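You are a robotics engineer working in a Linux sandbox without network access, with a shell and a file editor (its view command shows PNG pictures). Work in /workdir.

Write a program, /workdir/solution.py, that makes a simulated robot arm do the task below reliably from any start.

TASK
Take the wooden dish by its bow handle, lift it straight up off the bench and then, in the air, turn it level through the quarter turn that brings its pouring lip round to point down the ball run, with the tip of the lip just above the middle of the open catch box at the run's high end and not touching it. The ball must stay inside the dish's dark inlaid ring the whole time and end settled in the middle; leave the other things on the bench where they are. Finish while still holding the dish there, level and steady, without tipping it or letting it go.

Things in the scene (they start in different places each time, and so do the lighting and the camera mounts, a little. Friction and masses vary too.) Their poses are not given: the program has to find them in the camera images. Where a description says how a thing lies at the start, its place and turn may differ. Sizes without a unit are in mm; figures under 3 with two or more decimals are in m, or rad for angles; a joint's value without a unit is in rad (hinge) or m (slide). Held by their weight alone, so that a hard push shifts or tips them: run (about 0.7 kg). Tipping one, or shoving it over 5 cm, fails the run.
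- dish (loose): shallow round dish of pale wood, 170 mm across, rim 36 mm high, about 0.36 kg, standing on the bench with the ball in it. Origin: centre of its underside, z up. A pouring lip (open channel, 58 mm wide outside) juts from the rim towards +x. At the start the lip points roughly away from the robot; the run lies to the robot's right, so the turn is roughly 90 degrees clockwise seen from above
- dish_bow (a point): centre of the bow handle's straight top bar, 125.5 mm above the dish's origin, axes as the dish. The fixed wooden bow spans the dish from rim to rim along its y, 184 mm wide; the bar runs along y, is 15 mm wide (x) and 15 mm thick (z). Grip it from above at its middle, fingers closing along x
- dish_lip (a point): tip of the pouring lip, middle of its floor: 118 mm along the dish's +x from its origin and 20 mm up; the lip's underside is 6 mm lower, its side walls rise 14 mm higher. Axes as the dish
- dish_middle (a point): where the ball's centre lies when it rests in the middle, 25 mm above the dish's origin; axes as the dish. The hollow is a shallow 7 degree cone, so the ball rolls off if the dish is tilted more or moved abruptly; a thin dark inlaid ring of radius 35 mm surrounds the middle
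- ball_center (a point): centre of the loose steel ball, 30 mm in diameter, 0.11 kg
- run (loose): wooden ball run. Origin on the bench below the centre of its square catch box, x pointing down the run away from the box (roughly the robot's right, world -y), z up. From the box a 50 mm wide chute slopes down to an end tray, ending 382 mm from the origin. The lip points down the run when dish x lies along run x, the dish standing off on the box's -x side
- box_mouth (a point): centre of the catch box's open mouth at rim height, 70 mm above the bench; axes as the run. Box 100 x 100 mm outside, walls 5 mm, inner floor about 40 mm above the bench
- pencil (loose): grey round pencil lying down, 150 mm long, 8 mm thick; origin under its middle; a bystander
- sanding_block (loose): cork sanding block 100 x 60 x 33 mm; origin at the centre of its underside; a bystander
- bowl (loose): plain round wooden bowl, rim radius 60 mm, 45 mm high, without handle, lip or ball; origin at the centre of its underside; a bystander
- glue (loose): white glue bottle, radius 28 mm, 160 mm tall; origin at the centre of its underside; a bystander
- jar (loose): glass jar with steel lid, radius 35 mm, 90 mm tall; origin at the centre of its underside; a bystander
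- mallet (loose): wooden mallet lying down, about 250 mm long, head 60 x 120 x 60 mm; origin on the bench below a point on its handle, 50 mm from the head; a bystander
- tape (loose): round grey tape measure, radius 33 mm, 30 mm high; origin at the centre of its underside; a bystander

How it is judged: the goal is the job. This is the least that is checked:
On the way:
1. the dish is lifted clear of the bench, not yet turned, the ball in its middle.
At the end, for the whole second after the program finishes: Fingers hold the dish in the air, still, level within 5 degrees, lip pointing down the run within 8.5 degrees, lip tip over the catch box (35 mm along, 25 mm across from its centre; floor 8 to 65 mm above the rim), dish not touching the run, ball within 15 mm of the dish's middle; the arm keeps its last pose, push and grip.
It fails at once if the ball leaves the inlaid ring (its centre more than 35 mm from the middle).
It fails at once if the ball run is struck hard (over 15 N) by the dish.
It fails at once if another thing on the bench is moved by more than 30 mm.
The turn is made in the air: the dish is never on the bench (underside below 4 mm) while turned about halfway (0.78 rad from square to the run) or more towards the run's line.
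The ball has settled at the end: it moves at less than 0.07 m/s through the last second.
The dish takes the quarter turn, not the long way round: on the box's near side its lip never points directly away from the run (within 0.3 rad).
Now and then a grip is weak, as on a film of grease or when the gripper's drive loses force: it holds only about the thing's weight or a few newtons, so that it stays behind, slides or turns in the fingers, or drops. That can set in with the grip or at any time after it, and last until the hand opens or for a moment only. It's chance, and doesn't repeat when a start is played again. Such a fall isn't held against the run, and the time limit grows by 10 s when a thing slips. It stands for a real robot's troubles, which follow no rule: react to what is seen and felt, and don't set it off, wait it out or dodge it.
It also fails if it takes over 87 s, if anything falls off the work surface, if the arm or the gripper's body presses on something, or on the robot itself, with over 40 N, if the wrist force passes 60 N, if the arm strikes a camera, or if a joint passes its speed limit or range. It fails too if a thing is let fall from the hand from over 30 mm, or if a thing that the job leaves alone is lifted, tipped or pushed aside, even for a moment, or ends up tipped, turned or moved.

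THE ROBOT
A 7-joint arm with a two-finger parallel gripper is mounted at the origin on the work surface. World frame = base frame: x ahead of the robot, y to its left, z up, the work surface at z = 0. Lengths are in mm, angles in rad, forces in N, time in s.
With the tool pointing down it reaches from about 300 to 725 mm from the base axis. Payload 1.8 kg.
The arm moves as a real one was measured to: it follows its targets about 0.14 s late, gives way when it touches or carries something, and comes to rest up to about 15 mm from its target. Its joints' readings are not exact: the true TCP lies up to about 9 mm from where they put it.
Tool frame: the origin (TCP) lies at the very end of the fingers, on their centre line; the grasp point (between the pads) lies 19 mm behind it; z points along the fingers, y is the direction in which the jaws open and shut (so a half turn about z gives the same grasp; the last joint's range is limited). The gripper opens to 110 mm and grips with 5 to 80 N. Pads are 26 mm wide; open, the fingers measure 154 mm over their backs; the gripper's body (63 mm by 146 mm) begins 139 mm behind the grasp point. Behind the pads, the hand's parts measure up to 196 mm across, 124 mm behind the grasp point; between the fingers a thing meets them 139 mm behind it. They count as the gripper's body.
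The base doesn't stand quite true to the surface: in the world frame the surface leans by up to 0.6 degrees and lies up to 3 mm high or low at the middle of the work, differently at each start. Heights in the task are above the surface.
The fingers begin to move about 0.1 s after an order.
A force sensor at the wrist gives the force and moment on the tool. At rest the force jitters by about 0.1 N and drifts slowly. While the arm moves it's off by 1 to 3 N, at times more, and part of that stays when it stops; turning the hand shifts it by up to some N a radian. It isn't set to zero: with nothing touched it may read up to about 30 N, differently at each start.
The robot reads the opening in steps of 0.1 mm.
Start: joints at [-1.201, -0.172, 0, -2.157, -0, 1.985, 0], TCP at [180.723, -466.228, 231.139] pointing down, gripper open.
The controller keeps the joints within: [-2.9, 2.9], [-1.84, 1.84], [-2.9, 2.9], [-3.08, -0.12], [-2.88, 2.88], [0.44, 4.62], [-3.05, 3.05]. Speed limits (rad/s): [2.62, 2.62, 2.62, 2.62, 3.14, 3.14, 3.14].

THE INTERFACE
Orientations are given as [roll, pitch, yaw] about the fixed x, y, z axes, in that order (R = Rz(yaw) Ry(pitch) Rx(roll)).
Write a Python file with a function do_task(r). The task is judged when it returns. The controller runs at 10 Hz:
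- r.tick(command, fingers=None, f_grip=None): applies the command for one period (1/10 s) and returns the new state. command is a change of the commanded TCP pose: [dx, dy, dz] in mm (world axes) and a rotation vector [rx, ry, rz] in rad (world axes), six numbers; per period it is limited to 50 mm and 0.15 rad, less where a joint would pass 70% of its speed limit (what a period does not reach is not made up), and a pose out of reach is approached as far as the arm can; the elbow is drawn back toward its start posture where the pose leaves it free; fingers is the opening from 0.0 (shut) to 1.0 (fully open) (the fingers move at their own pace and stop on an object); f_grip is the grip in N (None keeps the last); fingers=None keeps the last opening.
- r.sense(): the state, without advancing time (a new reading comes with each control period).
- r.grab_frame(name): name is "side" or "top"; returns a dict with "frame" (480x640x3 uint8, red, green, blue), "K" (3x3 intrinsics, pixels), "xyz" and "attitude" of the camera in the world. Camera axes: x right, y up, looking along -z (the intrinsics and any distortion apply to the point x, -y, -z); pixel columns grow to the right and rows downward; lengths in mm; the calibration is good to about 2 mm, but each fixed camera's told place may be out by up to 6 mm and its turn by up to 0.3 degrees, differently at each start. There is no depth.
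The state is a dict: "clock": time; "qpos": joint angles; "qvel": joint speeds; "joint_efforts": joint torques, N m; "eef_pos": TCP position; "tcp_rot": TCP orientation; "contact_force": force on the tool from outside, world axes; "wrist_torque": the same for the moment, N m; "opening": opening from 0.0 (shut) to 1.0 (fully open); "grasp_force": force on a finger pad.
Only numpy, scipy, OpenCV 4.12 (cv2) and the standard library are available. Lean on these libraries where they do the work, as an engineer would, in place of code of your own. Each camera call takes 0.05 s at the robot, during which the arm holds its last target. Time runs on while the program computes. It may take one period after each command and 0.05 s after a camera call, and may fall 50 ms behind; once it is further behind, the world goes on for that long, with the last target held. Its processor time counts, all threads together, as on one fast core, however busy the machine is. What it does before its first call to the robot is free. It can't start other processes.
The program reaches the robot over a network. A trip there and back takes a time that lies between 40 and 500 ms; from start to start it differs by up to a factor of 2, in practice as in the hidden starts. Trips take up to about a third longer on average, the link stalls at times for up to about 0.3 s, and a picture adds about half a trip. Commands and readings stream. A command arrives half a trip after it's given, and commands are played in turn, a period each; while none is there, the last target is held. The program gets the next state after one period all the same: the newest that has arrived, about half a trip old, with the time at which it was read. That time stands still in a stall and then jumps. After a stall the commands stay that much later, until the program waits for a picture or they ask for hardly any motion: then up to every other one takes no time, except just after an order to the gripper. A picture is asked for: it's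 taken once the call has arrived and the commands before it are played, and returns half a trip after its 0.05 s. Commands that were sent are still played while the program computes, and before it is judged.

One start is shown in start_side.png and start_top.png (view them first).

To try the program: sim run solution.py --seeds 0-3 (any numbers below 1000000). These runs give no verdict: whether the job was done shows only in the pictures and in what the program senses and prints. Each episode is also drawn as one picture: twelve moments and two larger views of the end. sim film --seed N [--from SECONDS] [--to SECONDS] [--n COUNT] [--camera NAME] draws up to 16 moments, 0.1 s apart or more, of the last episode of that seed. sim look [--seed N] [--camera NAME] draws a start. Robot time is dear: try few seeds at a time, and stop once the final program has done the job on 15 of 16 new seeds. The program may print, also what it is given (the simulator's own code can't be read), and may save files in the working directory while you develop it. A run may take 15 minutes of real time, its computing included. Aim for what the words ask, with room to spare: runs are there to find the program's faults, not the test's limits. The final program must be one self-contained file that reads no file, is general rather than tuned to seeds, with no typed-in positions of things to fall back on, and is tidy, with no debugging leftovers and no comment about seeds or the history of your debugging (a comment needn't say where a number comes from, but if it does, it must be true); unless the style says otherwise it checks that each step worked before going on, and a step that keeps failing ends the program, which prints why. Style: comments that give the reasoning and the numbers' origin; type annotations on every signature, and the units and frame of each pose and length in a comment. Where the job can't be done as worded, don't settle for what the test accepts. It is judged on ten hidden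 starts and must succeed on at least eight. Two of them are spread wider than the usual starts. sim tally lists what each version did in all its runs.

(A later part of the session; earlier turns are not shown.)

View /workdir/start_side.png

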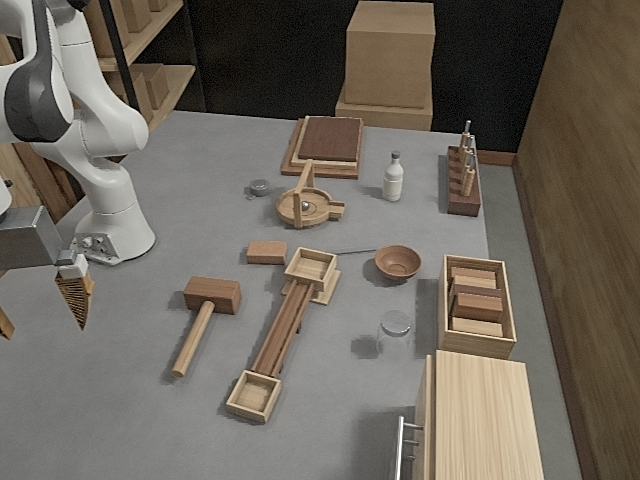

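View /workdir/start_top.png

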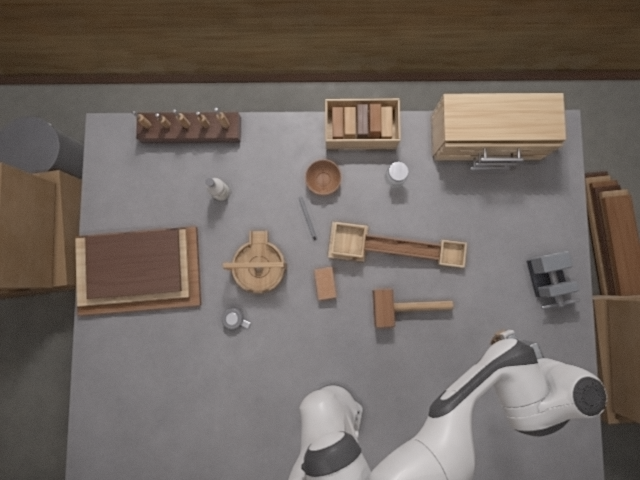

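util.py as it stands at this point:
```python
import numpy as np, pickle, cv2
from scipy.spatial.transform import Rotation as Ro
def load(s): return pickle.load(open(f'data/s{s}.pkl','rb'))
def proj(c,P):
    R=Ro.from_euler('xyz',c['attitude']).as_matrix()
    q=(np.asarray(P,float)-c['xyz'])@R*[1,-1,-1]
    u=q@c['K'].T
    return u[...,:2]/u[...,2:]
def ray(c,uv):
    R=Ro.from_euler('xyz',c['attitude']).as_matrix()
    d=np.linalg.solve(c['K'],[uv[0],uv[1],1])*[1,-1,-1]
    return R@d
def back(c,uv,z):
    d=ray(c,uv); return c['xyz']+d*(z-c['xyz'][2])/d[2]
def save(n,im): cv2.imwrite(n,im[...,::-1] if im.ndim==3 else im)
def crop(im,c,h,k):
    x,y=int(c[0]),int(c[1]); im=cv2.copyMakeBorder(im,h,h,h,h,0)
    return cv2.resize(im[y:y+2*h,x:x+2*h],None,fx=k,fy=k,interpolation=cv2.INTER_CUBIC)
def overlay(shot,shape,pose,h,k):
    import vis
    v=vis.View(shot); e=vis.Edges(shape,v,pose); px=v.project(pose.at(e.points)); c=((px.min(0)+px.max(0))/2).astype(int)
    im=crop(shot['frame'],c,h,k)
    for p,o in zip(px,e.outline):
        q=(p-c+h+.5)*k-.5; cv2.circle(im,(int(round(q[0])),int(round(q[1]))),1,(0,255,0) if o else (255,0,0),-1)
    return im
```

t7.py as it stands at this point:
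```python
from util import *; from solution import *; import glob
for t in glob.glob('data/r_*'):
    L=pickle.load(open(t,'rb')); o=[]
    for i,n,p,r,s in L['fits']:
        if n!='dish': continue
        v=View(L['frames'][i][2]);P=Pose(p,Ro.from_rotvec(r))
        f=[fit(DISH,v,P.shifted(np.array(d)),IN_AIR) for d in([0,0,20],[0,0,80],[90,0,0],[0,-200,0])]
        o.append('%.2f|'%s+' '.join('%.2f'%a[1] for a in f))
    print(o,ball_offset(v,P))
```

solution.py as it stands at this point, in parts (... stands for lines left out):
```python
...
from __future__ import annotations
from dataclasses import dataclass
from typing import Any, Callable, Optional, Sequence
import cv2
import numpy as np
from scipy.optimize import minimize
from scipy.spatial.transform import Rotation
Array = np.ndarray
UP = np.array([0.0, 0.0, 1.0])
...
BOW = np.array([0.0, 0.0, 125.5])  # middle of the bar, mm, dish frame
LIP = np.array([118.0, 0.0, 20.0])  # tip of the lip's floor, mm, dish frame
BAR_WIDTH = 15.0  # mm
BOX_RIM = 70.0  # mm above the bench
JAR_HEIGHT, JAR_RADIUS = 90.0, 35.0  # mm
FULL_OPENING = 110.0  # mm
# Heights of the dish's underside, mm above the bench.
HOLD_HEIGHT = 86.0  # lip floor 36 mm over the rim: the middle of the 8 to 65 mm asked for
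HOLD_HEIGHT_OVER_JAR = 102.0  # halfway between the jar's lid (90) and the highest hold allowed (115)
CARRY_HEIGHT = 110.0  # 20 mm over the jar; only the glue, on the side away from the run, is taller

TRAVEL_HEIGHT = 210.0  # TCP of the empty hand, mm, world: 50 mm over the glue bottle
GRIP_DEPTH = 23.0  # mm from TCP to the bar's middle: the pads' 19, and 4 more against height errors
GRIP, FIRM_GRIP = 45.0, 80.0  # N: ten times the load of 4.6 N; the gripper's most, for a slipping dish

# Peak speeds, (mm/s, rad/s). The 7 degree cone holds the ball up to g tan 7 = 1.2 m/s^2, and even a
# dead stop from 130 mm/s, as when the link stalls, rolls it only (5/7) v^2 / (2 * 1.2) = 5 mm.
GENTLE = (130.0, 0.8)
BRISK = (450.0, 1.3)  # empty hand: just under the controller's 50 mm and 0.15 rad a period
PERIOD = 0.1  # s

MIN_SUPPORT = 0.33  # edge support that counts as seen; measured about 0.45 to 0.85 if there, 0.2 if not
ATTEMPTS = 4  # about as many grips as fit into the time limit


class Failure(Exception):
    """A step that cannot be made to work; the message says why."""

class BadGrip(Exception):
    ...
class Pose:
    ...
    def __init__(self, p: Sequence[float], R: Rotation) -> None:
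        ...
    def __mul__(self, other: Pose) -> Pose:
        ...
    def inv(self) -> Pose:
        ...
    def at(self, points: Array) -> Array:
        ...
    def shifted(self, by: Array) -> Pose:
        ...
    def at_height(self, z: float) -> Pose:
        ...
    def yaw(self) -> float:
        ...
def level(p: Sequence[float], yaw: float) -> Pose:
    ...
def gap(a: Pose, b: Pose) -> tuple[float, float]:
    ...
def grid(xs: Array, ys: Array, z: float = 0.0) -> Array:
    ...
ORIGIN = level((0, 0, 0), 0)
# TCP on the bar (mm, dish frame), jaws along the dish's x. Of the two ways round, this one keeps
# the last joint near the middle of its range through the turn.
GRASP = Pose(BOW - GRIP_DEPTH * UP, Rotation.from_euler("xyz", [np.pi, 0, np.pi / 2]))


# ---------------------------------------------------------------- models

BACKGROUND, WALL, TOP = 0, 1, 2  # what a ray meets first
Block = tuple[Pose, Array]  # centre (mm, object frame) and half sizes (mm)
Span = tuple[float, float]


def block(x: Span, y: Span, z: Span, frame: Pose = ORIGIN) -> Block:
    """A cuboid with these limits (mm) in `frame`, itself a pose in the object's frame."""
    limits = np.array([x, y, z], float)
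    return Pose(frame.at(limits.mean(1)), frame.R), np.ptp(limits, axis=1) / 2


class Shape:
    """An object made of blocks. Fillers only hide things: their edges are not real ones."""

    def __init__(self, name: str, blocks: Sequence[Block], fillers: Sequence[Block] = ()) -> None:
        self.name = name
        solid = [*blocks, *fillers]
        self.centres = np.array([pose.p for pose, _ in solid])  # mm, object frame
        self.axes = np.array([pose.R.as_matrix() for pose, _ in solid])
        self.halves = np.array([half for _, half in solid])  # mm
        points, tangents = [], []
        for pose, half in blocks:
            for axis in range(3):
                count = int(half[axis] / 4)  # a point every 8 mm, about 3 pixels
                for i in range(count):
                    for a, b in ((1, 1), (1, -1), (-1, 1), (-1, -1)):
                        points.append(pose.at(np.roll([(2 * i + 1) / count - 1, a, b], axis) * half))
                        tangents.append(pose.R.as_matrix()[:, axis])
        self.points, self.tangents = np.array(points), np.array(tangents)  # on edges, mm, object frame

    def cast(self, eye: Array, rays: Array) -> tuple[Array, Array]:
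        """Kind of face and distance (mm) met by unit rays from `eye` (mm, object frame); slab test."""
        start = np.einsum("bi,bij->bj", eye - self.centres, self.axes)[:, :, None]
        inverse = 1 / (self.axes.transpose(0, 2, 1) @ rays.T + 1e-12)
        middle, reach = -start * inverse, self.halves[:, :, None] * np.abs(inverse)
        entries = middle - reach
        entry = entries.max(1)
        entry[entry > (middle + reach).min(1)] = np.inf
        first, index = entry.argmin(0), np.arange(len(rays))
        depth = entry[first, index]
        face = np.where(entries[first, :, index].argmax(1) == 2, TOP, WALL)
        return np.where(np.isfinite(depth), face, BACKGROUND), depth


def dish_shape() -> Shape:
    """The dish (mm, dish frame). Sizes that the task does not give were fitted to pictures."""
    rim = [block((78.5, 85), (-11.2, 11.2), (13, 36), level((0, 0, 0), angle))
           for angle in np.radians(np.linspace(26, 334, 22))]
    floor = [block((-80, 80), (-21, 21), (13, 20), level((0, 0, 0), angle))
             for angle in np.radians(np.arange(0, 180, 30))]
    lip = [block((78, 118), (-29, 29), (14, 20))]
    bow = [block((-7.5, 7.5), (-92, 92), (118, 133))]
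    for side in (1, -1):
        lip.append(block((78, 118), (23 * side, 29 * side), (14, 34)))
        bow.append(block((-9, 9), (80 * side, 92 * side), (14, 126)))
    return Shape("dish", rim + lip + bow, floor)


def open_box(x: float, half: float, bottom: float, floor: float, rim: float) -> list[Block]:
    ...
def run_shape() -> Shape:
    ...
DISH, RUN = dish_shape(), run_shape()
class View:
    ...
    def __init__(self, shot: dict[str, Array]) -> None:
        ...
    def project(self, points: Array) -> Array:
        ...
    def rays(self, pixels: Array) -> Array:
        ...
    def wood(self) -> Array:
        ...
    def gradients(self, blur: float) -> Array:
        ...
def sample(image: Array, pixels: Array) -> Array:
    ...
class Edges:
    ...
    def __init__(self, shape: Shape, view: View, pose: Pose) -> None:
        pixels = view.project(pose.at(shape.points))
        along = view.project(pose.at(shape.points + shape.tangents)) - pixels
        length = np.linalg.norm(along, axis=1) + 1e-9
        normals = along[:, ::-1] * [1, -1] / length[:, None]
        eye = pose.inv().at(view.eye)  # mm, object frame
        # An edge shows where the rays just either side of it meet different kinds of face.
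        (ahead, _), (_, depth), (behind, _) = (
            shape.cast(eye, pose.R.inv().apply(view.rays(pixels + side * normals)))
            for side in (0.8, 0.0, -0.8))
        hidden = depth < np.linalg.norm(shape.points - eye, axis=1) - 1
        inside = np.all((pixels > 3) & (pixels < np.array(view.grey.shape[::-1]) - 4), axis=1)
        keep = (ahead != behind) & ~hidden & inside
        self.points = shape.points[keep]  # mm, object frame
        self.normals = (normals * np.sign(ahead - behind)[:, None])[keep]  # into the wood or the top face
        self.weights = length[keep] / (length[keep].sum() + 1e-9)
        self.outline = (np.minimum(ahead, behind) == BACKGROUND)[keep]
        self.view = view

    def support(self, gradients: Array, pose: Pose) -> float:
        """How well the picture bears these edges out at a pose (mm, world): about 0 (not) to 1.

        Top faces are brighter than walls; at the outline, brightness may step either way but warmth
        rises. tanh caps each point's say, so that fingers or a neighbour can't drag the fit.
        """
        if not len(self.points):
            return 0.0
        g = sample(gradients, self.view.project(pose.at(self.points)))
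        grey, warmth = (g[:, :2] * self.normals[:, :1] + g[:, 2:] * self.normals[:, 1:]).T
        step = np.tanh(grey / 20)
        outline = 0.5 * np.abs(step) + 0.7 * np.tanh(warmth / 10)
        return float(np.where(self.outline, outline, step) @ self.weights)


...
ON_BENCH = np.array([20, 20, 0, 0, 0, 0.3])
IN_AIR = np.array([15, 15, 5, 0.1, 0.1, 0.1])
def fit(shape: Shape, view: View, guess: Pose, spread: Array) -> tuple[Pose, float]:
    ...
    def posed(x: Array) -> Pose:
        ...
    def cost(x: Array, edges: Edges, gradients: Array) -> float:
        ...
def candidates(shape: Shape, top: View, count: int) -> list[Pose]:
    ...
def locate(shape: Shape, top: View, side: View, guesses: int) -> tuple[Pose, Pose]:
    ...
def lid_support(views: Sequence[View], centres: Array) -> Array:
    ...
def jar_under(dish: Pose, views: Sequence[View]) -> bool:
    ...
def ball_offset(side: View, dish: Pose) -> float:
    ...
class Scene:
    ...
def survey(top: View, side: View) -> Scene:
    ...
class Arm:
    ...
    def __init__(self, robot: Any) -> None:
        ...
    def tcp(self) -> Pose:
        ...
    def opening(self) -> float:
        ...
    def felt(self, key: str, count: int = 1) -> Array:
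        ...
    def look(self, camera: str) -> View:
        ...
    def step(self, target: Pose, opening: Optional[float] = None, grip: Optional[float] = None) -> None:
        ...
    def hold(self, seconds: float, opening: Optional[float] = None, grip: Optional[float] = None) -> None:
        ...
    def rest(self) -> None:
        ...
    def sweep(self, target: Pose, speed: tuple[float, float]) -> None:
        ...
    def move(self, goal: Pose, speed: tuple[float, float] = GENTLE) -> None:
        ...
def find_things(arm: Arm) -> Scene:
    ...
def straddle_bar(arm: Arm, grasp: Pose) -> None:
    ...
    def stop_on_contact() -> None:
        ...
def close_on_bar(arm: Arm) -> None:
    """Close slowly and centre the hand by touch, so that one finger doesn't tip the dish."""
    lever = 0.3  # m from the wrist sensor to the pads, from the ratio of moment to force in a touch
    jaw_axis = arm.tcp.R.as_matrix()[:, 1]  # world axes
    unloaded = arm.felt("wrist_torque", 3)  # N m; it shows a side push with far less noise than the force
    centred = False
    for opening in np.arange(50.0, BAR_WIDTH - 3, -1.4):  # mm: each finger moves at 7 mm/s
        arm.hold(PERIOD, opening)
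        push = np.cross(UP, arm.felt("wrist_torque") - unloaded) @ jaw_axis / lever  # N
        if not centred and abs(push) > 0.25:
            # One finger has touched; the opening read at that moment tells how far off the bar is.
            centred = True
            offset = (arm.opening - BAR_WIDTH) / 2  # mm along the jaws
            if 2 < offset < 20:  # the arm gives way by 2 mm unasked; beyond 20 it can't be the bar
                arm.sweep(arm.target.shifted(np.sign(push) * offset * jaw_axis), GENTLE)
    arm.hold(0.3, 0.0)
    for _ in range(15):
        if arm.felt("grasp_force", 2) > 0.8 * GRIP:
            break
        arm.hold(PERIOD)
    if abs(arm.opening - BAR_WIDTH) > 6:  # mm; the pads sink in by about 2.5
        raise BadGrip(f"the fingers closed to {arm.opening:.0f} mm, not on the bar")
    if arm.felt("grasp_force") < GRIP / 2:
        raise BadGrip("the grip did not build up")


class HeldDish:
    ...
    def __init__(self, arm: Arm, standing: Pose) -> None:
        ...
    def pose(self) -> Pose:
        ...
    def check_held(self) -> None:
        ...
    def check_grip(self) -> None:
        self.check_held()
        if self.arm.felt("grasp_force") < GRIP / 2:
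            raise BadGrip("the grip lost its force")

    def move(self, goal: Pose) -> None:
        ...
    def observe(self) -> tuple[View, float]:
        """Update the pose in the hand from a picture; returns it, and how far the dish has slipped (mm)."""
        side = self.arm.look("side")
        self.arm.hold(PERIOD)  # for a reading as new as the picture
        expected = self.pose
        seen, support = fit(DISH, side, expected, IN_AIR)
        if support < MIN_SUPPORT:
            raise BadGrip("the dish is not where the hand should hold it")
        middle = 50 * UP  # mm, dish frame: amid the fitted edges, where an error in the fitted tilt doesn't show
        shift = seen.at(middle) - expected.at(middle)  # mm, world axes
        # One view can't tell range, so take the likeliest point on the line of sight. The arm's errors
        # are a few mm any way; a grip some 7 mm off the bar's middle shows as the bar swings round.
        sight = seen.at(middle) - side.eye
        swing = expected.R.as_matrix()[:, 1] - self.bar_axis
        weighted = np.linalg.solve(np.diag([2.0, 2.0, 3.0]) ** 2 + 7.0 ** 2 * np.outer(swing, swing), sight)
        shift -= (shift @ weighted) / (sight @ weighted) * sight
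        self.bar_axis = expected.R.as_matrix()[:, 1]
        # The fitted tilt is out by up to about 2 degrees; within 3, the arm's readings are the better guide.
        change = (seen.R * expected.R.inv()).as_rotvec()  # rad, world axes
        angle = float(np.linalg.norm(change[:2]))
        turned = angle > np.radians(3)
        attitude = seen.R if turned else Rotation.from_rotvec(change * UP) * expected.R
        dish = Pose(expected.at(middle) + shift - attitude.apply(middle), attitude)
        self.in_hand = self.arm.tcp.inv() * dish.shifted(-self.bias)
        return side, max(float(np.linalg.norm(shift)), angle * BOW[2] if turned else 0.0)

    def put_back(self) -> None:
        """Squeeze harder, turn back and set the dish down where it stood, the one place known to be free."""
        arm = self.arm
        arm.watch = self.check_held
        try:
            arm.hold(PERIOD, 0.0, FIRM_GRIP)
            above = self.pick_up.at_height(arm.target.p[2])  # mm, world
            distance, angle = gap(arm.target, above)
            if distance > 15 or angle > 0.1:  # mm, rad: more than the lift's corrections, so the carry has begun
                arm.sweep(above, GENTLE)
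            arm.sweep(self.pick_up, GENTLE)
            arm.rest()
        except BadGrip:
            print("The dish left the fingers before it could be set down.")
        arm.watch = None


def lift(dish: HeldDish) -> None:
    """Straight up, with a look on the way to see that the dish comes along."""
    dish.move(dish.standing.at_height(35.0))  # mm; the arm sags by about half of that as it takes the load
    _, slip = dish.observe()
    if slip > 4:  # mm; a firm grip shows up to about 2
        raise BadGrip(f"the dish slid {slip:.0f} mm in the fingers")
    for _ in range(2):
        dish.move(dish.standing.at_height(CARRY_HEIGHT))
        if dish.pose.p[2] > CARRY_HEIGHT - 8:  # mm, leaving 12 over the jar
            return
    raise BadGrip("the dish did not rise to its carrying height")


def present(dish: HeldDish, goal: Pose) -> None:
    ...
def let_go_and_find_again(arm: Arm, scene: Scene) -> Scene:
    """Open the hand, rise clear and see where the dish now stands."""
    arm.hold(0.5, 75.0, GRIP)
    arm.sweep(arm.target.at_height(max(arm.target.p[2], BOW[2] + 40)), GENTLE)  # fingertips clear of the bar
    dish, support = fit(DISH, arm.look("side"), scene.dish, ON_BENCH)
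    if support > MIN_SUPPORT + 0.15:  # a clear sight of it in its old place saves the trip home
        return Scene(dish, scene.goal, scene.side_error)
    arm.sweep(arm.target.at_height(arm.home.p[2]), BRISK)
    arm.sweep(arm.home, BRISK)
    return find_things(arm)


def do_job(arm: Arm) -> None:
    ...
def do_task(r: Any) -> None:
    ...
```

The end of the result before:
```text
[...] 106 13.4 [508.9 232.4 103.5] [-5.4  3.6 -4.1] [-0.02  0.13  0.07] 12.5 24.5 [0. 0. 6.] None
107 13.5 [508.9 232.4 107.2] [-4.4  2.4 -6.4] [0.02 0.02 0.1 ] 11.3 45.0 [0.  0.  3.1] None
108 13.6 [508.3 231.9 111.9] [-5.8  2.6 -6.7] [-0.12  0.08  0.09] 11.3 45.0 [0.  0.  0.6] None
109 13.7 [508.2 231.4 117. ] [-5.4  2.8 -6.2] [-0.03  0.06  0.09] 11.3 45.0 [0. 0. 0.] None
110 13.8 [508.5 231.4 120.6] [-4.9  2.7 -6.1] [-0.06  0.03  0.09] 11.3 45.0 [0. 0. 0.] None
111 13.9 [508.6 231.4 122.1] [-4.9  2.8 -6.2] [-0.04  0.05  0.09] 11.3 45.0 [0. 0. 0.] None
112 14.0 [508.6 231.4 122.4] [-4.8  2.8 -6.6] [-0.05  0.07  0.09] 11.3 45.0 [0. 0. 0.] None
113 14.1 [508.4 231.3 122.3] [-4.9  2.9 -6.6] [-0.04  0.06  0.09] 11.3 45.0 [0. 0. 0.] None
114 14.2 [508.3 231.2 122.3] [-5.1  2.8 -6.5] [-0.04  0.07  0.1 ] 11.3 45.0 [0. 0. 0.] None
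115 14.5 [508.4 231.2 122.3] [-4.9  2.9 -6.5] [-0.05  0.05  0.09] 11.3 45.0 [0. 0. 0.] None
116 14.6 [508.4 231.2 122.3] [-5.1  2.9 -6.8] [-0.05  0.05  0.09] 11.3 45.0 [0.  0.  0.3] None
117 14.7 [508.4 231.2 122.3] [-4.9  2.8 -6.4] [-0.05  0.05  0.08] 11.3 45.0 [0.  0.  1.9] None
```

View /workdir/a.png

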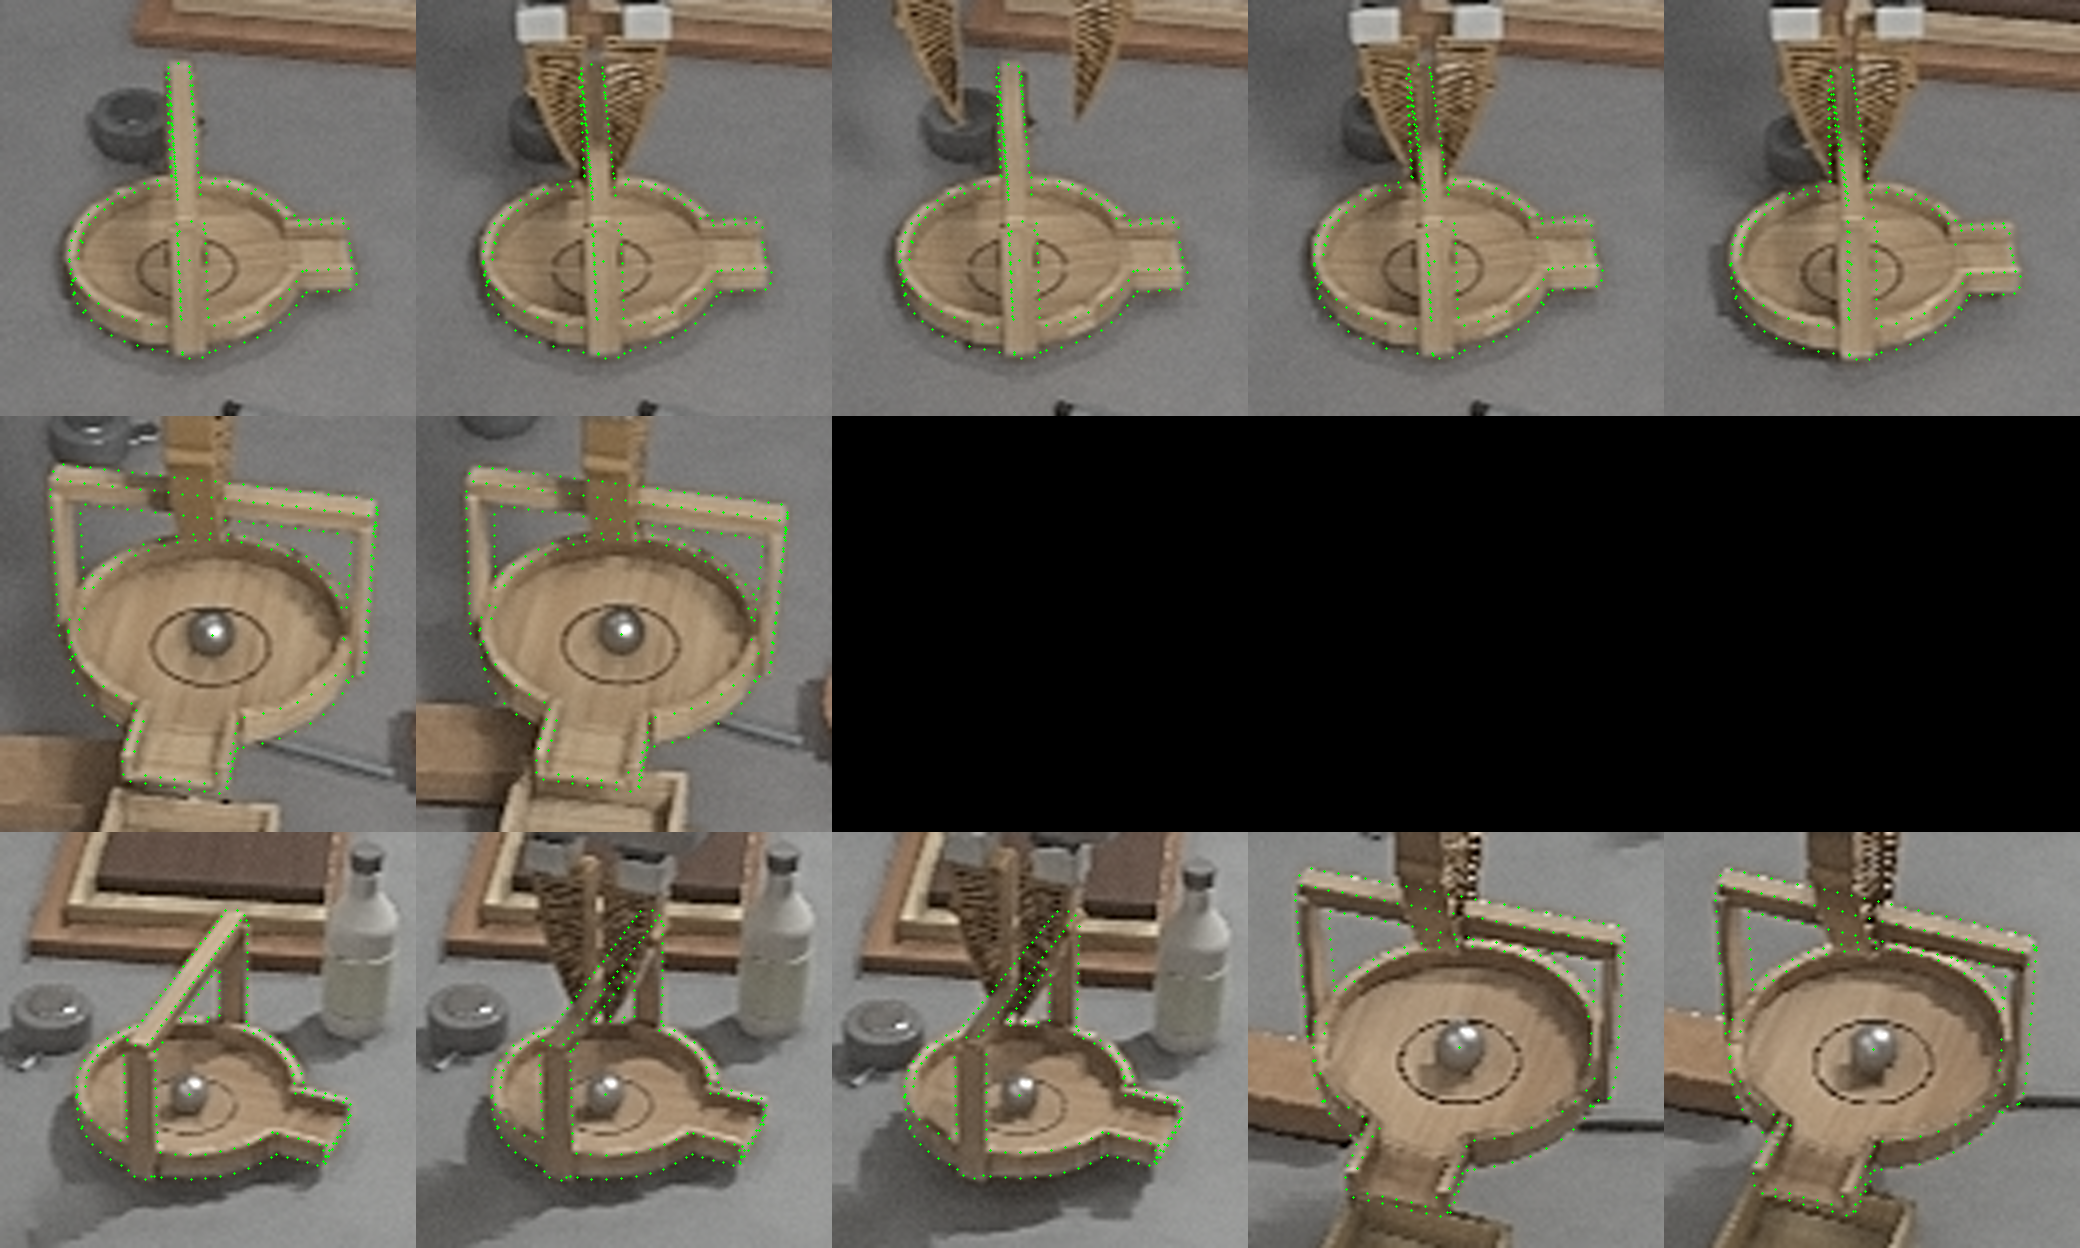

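```bash
cd /workdir; python3 - <<'E'
s=open('solution.py').read()
def rep(a,b):
    global s
    assert a in s,a
    s=s.replace(a,b)
rep('''    """An object made of blocks. Fillers only hide things: their edges are not real ones."""

    def __init__(self, name: str, blocks: Sequence[Block], fillers: Sequence[Block] = ()) -> None:
        self.name = name
        solid = [*blocks, *fillers]
''','''    """An object made of blocks. Inlays are dark from every side; fillers have no real edges."""

    def __init__(self, name: str, blocks: Sequence[Block], inlays: Sequence[Block] = (),
                 fillers: Sequence[Block] = ()) -> None:
        self.name = name
        solid = [*inlays, *blocks, *fillers]
        self.pale = np.arange(len(solid)) >= len(inlays)
''')
rep("        for pose, half in blocks:","        for pose, half in (*inlays, *blocks):")
rep("np.where(entries[first, :, index].argmax(1) == 2, TOP, WALL)","np.where((entries[first, :, index].argmax(1) == 2) & self.pale[first], BRIGHT, DARK)")
rep("BACKGROUND, WALL, TOP = 0, 1, 2  # what a ray meets first","BACKGROUND, DARK, BRIGHT = 0, 1, 2  # what a ray meets first; lit from above, tops are bright and walls dark")
rep("# into the wood or the top face","# into the wood, or the bright side")
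rep("Top faces are brighter than walls; at the outline, brightness may step either way but warmth\n        rises.","Within the shape the brighter side is known; at its outline it may be either, but warmth\n        rises.")
rep('''    floor = [block((-80, 80), (-21, 21), (13, 20), level((0, 0, 0), angle))
             for angle in np.radians(np.arange(0, 180, 30))]
''','''    # The hollow is two steps, at the cone's heights by the ring and by the rim. The thin ring is
    # made as wide as it looks in a blurred picture.
    floor = [block((-58, 58), (-58, 58), (13, 14))]
    floor += [block((55, 80), (-21, 21), (13, 20), level((0, 0, 0), angle))
              for angle in np.radians(np.arange(0, 360, 30))]
    ring = [block((32.5, 37.5), (-4.9, 4.9), (14, 14.2), level((0, 0, 0), angle))
            for angle in np.radians(np.arange(0, 360, 15))]
''')
rep('rim + lip + bow, floor)','rim + lip + bow, ring, floor)')
rep("GRIP, FIRM_GRIP = 45.0, 80.0  # N: ten times the load of 4.6 N; the gripper's most, for a slipping dish\n","GRIP, FIRM_GRIP = 45.0, 80.0  # N: ten times the load of 4.6 N; the gripper's most, for a slipping dish\nWEAK_GRIP = 0.75 * GRIP  # N on a pad; a sound grip reads almost exactly what was ordered\n")
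s=s.replace('< GRIP / 2','< WEAK_GRIP').replace('> 0.8 * GRIP','> WEAK_GRIP')
rep('''            above = self.pick_up.at_height(arm.target.p[2])  # mm, world
            distance, angle = gap(arm.target, above)
            if distance > 15 or angle > 0.1:  # mm, rad: more than the lift's corrections, so the carry has begun
                arm.sweep(above, GENTLE)
''','''            distance, angle = gap(arm.target.at_height(0), self.pick_up.at_height(0))
            if distance > 15 or angle > 0.1:  # mm, rad: more than the lift's corrections, so the carry has begun
                rise = CARRY_HEIGHT - self.pose.p[2]  # mm
                if rise > CARRY_SLACK:
                    arm.sweep(arm.target.shifted(rise * UP), GENTLE)
                arm.sweep(self.pick_up.at_height(arm.target.p[2]), GENTLE)
''')
rep("CARRY_HEIGHT - 8:  # mm, leaving 12 over the jar","CARRY_HEIGHT - CARRY_SLACK:")
rep("is taller\n","is taller\nCARRY_SLACK = 8.0  # so much lower still leaves 12 mm over the jar\n")
open('solution.py','w').write(s)
E
cat > t7.py <<'E'
from util import *; from solution import *; import glob
for t in sorted(glob.glob('data/r_*')):
    L=pickle.load(open(t,'rb')); o=[]
    for i,n,p,r,s in L['fits']:
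        if n!='dish': continue
        v=View(L['frames'][i][2]);P=Pose(p,Ro.from_rotvec(r))
        Q,q=fit(DISH,v,P,IN_AIR); 
        o.append('%.2f>%.2f/%.2f'%(s,q,fit(DISH,v,P.shifted(np.array([110,0,0])),IN_AIR)[1])+(' %s'%(Q.R*P.R.inv()).as_rotvec(degrees=True).round(1) if i==2 else ''))
    g=[s['grasp_force'] for s in L['ticks'][L['frames'][2][1]:]]
    print(t[7:13],*o,'ball %.0f'%ball_offset(v,Q),'tilt',(Q.R.apply(UP)[:2]*57).round(1),'minF %.1f'%min(g))
E
OMP_NUM_THREADS=1 python3 t7.py
```

```text
343.41 0.67>0.62/0.12 0.66>0.62/0.14 [-0.3 -0.2 -0.4] 0.66>0.62/0.13 0.63>0.65/0.11 0.63>0.65/0.12 ball 7 tilt [0.7 0.9] minF 45.0
347.88 0.56>0.57/0.13 0.45>0.47/0.14 [-0.1 -0.1 -0.5] 0.49>0.50/0.14 0.63>0.61/0.17 0.58>0.56/0.16 ball 5 tilt [2.  0.8] minF 45.0
356.25 0.70>0.67/0.12 0.58>0.58/0.15 [-1.2  0.1 -0.1] 0.61>0.59/0.11 0.65>0.64/0.12 0.61>0.62/0.11 ball 4 tilt [1.8 0.5] minF 45.0
366.14 0.55>0.54/0.08 0.40>0.38/0.07 [0.6 0.9 1.9] 0.53>0.53/0.07 0.38>0.39/0.07 0.42>0.43/0.08 0.56>0.58/0.12 0.55>0.56/0.11 ball 2 tilt [2.  0.2] minF 0.0
367.37 0.75>0.68/0.12 0.69>0.64/0.12 [ 0.2  0.4 -0.3] 0.69>0.64/0.15 0.64>0.62/0.13 0.67>0.63/0.15 ball 3 tilt [1.9 0.6] minF 45.0
367.85 0.58>0.54/0.08 0.45>0.45/0.08 [ 0.6 -0.6  1.2] 0.49>0.47/0.10 0.66>0.68/0.16 0.61>0.63/0.16 ball 3 tilt [ 0.5 -0.9] minF 45.0
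372.17 0.56>0.53/0.07 0.47>0.46/0.06 [-0.5  0.4 -0. ] 0.50>0.48/0.07 0.57>0.60/0.11 0.51>0.59/0.14 ball 3 tilt [ 0.2 -0.2] minF 45.0
373.84 0.71>0.57/0.10 0.60>0.48/0.10 [ 0.6  0.  -0.6] 0.60>0.49/0.11 0.69>0.61/0.15 0.67>0.60/0.15 ball 7 tilt [1.4 1.8] minF 45.0
383.35 0.59>0.55/0.12 0.54>0.53/0.10 [ 0.1  0.5 -0. ] 0.52>0.52/0.10 0.59>0.59/0.12 0.59>0.59/0.12 ball 5 tilt [0.9 0.5] minF 45.0
388.50 0.59>0.58/0.07 0.48>0.50/0.06 [-0.4 -0.4 -0.4] 0.50>0.51/0.08 0.57>0.60/0.17 0.55>0.58/0.15 ball 3 tilt [1.  0.8] minF 45.0
389.20 0.71>0.63/0.13 0.56>0.51/0.13 [-0.3  0.1 -0. ] 0.58>0.52/0.12 0.61>0.64/0.17 0.59>0.63/0.14 ball 5 tilt [2.  0.7] minF 24.5
396.53 0.74>0.64/0.07 0.62>0.56/0.08 [0.6 0.4 0. ] 0.63>0.57/0.09 0.64>0.64/0.13 0.61>0.60/0.11 ball 4 tilt [2.  0.2] minF 45.0
406.15 0.63>0.58/0.09 0.57>0.52/0.08 [-0.2  1.3  1.2] 0.57>0.51/0.12 0.63>0.65/0.18 0.61>0.63/0.17 ball 4 tilt [ 1.9 -0.1] minF 45.0
```

```bash
cd /workdir; python3 - <<'E'
s=open('solution.py').read()
def rep(a,b):
    global s
    assert a in s,a
    s=s.replace(a,b)
rep("MIN_SUPPORT = 0.33  # edge support that counts as seen; measured about 0.45 to 0.85 if there, 0.2 if not","MIN_SUPPORT = 0.28  # edge support that counts as seen; measured about 0.4 to 0.7 if there, under 0.2 if not")
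rep("        # The fitted tilt is out by up to about 2 degrees; within 3, the arm's readings are the better guide.\n","        # The fitted tilt and the arm's are each out by a degree or two, so take their mean, unless\n        # they differ by so much that the dish must have turned in the fingers.\n")
rep("Rotation.from_rotvec(change * UP) * expected.R","Rotation.from_rotvec(change * [0.5, 0.5, 1]) * expected.R")
rep("support > MIN_SUPPORT + 0.15","support > MIN_SUPPORT + 0.2")
open('solution.py','w').write(s)
E
cat > inject.py <<'E'
_st={'yaw':0,'on':False,'done':False,'n':0}
_t=_P.tick
def _tick(s,c,fingers=None,f_grip=None):
    if len(_L['frames'])>=4 and not _st['done']:
        _st['yaw']+=c[5]; _st['n']+=1
        if MODE=='weak':
            if len(_L['frames'])>=5: _st['on']=True
            if _st['on']:
                if fingers and fingers>.3: _st['done']=True
                else: f_grip=20
        if MODE=='drop' and _st['n']==8: fingers=.2
        if MODE=='drop' and _st['n']==12: fingers=0.; _st['done']=True
        if MODE=='drop2':
            if not _st['on'] and _st['yaw']<-.3: _st['on']=_st['n']; fingers=.2
            if _st['on'] and _st['n']==_st['on']+3: fingers=0.; _st['done']=True
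    return _t(s,c,fingers=fingers,f_grip=f_grip)
_P.tick=_tick
_pr=present
def present(d,g):
    _pr(d,g); print('done at',d.arm.felt('clock'))
    f0=d.arm.felt('wrist_torque',3); z0=d.arm.felt('contact_force',3)[2]
    for i in range(45):
        d.arm.step(d.arm.target.shifted(-UP))
        dz=d.arm.felt('contact_force',2)[2]-z0
        if i%3==0: print('   lip over rim %.1f dFz %.1f'%(d.pose.at(LIP)[2]-70,dz),(d.arm.felt('wrist_torque')-f0).round(2))
        if dz>2: break
E
for m in weak:40 drop:41 drop2:42; do (cat solution.py devtail.py; echo "MODE='${m%:*}'"; cat inject.py) > inj.py; sim run inj.py --seeds ${m#*:}; done
```

```text
seed 40: ran (58.85 s, 2.84 s of it while the program computed)
  peaks (forces smoothed over 0.04 s; joint_speed as a share of its limit): {'wrist_N': 4.91, 'joint_speed': 0.26}
  printed:
      fit dish 0 [526. 180.   0.] -0.15 d [13.5 18.   0. ] [0. 0. 0.] sup 0.66
      fit ball run 0 [ 616. -187.    0.] -1.77 d [13.2 10.1  0. ] [ 0.   0.  -0.6] sup 0.68
      lid 0.34
      fit dish 107 [524. 181.   0.] -0.15 d [-2.5  0.4  0. ] [ 0.   0.  -0.2] sup 0.55
      fit dish 122 [526. 182.  21.] -0.17 d [-0.4  0.6 -0.8] [ 0.6  0.8 -0.8] sup 0.58
        slip 0.7
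      fit dish 201 [638. -77. 114.] -1.72 d [ 3.3 -8.4  0.5] [-0.9  1.4  1. ] sup 0.65
        slip 7.7
    Grip 1 given up: the grip lost its force.
      fit dish 281 [524. 183.   0.] -0.16 d [-1.9  2.2  0. ] [ 0.   0.  -0.7] sup 0.66
      fit dish 364 [521. 184.   0.] -0.19 d [-3.   1.6  0. ] [ 0.   0.  -1.7] sup 0.55
      fit dish 379 [525. 184.  21.] -0.19 d [-0.5 -1.1  0.6] [0.7 0.5 0.1] sup 0.58
        slip 0.7
      fit dish 459 [635. -73. 114.] -1.74 d [ 1.6 -9.2  0.5] [-1.1  1.7  1.6] sup 0.63
        slip 6.6
      fit dish 474 [641. -72.  90.] -1.78 d [ 0.5 -2.1  1.7] [-0.1  0.3 -0.5] sup 0.64
        slip 0.5
    Holding the dish: lip -1 mm along and -0 mm across the box's middle, 38 mm over its rim, 1.1 degrees from level and in line, ball 5 mm from the middle.
    done at 53.475
       lip over rim 37.6 dFz 0.1 [-0.   -0.    0.01]
       lip over rim 37.5 dFz 0.2 [-0.01 -0.    0.01]
       lip over rim 35.6 dFz 0.4 [-0.01  0.01  0.01]
       lip over rim 32.5 dFz 0.0 [-0.01  0.02  0.01]
       lip over rim 29.6 dFz 0.0 [-0.01  0.02  0.01]
       lip over rim 26.6 dFz 0.3 [-0.01  0.03  0.01]
       lip over rim 23.6 dFz 0.1 [-0.02  0.02  0.  ]
       lip over rim 20.5 dFz 0.2 [-0.01  0.02  0.  ]
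       lip over rim 17.6 dFz 0.3 [-0.01  0.01  0.  ]
       lip over rim 14.5 dFz 0.2 [-0.01  0.02  0.  ]
       lip over rim 11.5 dFz 0.2 [-0.01  0.01  0.01]
       lip over rim 8.4 dFz -0.0 [-0.02  0.01  0.01]
       lip over rim 6.7 dFz 1.4 [-0.03  0.13 -0.01]
    tag 384.11
seed 40 drawn, picture: /workdir/pics/film_20_40.png
1 run
seed 41: ran (42.84 s, 2.11 s of it while the program computed)
  peaks (forces smoothed over 0.04 s; joint_speed as a share of its limit): {'wrist_N': 5.28, 'joint_speed': 0.23}
  printed:
      fit dish 0 [561. 167.   0.] 0.29 d [ 1.1 -3.3  0. ] [0.  0.  0.7] sup 0.60
      fit ball run 0 [ 658. -211.    0.] -1.43 d [3.4 0.1 0. ] [ 0.   0.  -0.3] sup 0.64
      lid 0.22
      fit dish 113 [557. 166.   0.] 0.26 d [-3.8 -1.2  0. ] [ 0.   0.  -0.7] sup 0.49
      fit dish 128 [561. 168.  17.] 0.25 d [-1.2  2.3 -2.7] [-1.   0.6 -0.6] sup 0.53
        slip 0.2
    Grip 1 given up: the grip lost its force.
    The dish left the fingers before it could be set down.
      fit dish 154 [560. 154.   0.] 0.29 d [ -0.9 -13.3   0. ] [0. 0. 1.] sup 0.58
      fit dish 223 [556. 152.   0.] 0.29 d [-4.6 -1.5  0. ] [ 0.   0.  -0.4] sup 0.50
      fit dish 238 [559. 154.  19.] 0.29 d [-0.5  1.  -0.7] [-0.7  0.   0. ] sup 0.51
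        slip 0.5
      fit dish 320 [633. -86. 114.] -1.4 d [-3.4 -0.5  0.9] [-1.   0.4  0.3] sup 0.59
        slip 3.8
      fit dish 335 [639. -92.  86.] -1.43 d [-0.2 -0.4  0.6] [-0.3  0.4  0. ] sup 0.59
        slip 0.4
    Holding the dish: lip -3 mm along and -2 mm across the box's middle, 35 mm over its rim, 1.0 degrees from level and in line, ball 4 mm from the middle.
    done at 37.8917
       lip over rim 35.3 dFz -0.3 [ 0.01 -0.01  0.  ]
       lip over rim 35.4 dFz -0.1 [-0.   -0.01  0.  ]
       lip over rim 35.0 dFz -0.0 [ 0.    0.01 -0.  ]
       lip over rim 32.3 dFz 0.0 [ 0.01  0.   -0.  ]
       lip over rim 29.5 dFz -0.2 [0. 0. 0.]
       lip over rim 26.7 dFz -0.2 [ 0.    0.01 -0.  ]
       lip over rim 23.7 dFz 0.1 [0.01 0.02 0.  ]
       lip over rim 20.7 dFz 0.2 [ 0.    0.01 -0.  ]
       lip over rim 17.7 dFz -0.1 [ 0.  0. -0.]
       lip over rim 14.8 dFz -0.1 [-0.    0.01  0.  ]
       lip over rim 11.8 dFz 0.4 [ 0.06  0.06 -0.  ]
       lip over rim 11.4 dFz 2.0 [ 0.05  0.23 -0.03]
    tag 357.10
seed 41 drawn, picture: /workdir/pics/film_21_41.png
1 run
seed 42: ran (58.11 s, 4.17 s of it while the program computed)
  peaks (forces smoothed over 0.04 s; joint_speed as a share of its limit): {'wrist_N': 5.8, 'joint_speed': 0.34}
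  printed:
      fit dish 0 [414. 330.   0.] -0.08 d [-4.5 20.   0. ] [ 0.   0.  -1.9] sup 0.47
      fit ball run 0 [ 520. -255.    0.] -1.49 d [1.  8.5 0. ] [0.  0.  0.1] sup 0.49
      lid 0.22
      fit dish 103 [414. 330.   0.] -0.07 d [ 0.4 -0.2  0. ] [ 0.   0.  -1.5] sup 0.41
      fit dish 118 [412. 329.  20.] -0.08 d [-0.8  0.1 -0.2] [ 0.7 -0.4 -0.5] sup 0.41
        slip 1.3
    Grip 1 given up: the grip lost its force.
    The dish left the fingers before it could be set down.
      fit dish 181 [428. 295.   0.] 0.01 d [ 14.4 -35.1   0. ] [0. 0. 3.] sup 0.13
      fit dish 223 [418. 229.   0.] -0.33 d [-4. 18.  0.] [ 0.   0.  -0.6] sup 0.54
      fit ball run 223 [ 520. -255.    0.] -1.49 d [0.7 8.4 0. ] [0.  0.  0.2] sup 0.49
      lid 0.20
      fit dish 330 [417. 229.   0.] -0.34 d [-0.9  0.   0. ] [ 0.   0.  -0.7] sup 0.47
      fit dish 345 [416. 231.  19.] -0.34 d [-1.2  1.4 -0.4] [0.8 1.2 0. ] sup 0.49
        slip 0.1
      fit dish 427 [ 503. -143.  116.] -1.45 d [-0.1 -3.2  1.8] [-0.8  1.   1.6] sup 0.58
        slip 0.6
      fit dish 442 [ 510. -140.   88.] -1.49 d [ 0.5 -2.6  2. ] [-0.3  0.5 -0.1] sup 0.58
        slip 0.3
    Holding the dish: lip +1 mm along and +0 mm across the box's middle, 36 mm over its rim, 0.9 degrees from level and in line, ball 2 mm from the middle.
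    done at 52.6
       lip over rim 36.2 dFz 0.0 [-0. -0.  0.]
       lip over rim 36.2 dFz -0.1 [ 0.    0.   -0.01]
       lip over rim 36.2 dFz -0.1 [-0.    0.01 -0.01]
       lip over rim 33.9 dFz -0.1 [ 0. -0. -0.]
       lip over rim 30.5 dFz 0.3 [-0.    0.01 -0.  ]
       lip over rim 27.6 dFz 0.0 [-0.   -0.   -0.02]
       lip over rim 24.6 dFz -0.0 [-0.01  0.   -0.01]
       lip over rim 21.6 dFz 0.3 [-0.01 -0.    0.01]
       lip over rim 18.6 dFz 0.1 [ 0.    0.01 -0.01]
       lip over rim 15.7 dFz 0.1 [-0.    0.01  0.  ]
       lip over rim 12.8 dFz 0.0 [-0.01  0.    0.  ]
       lip over rim 9.8 dFz -0.0 [-0.   -0.    0.01]
       lip over rim 6.8 dFz 0.2 [ 0.    0.01 -0.  ]
       lip over rim 5.9 dFz 2.0 [ 0.06  0.23 -0.04]
    tag 362.62
seed 42 drawn, picture: /workdir/pics/film_22_42.png
1 run
```

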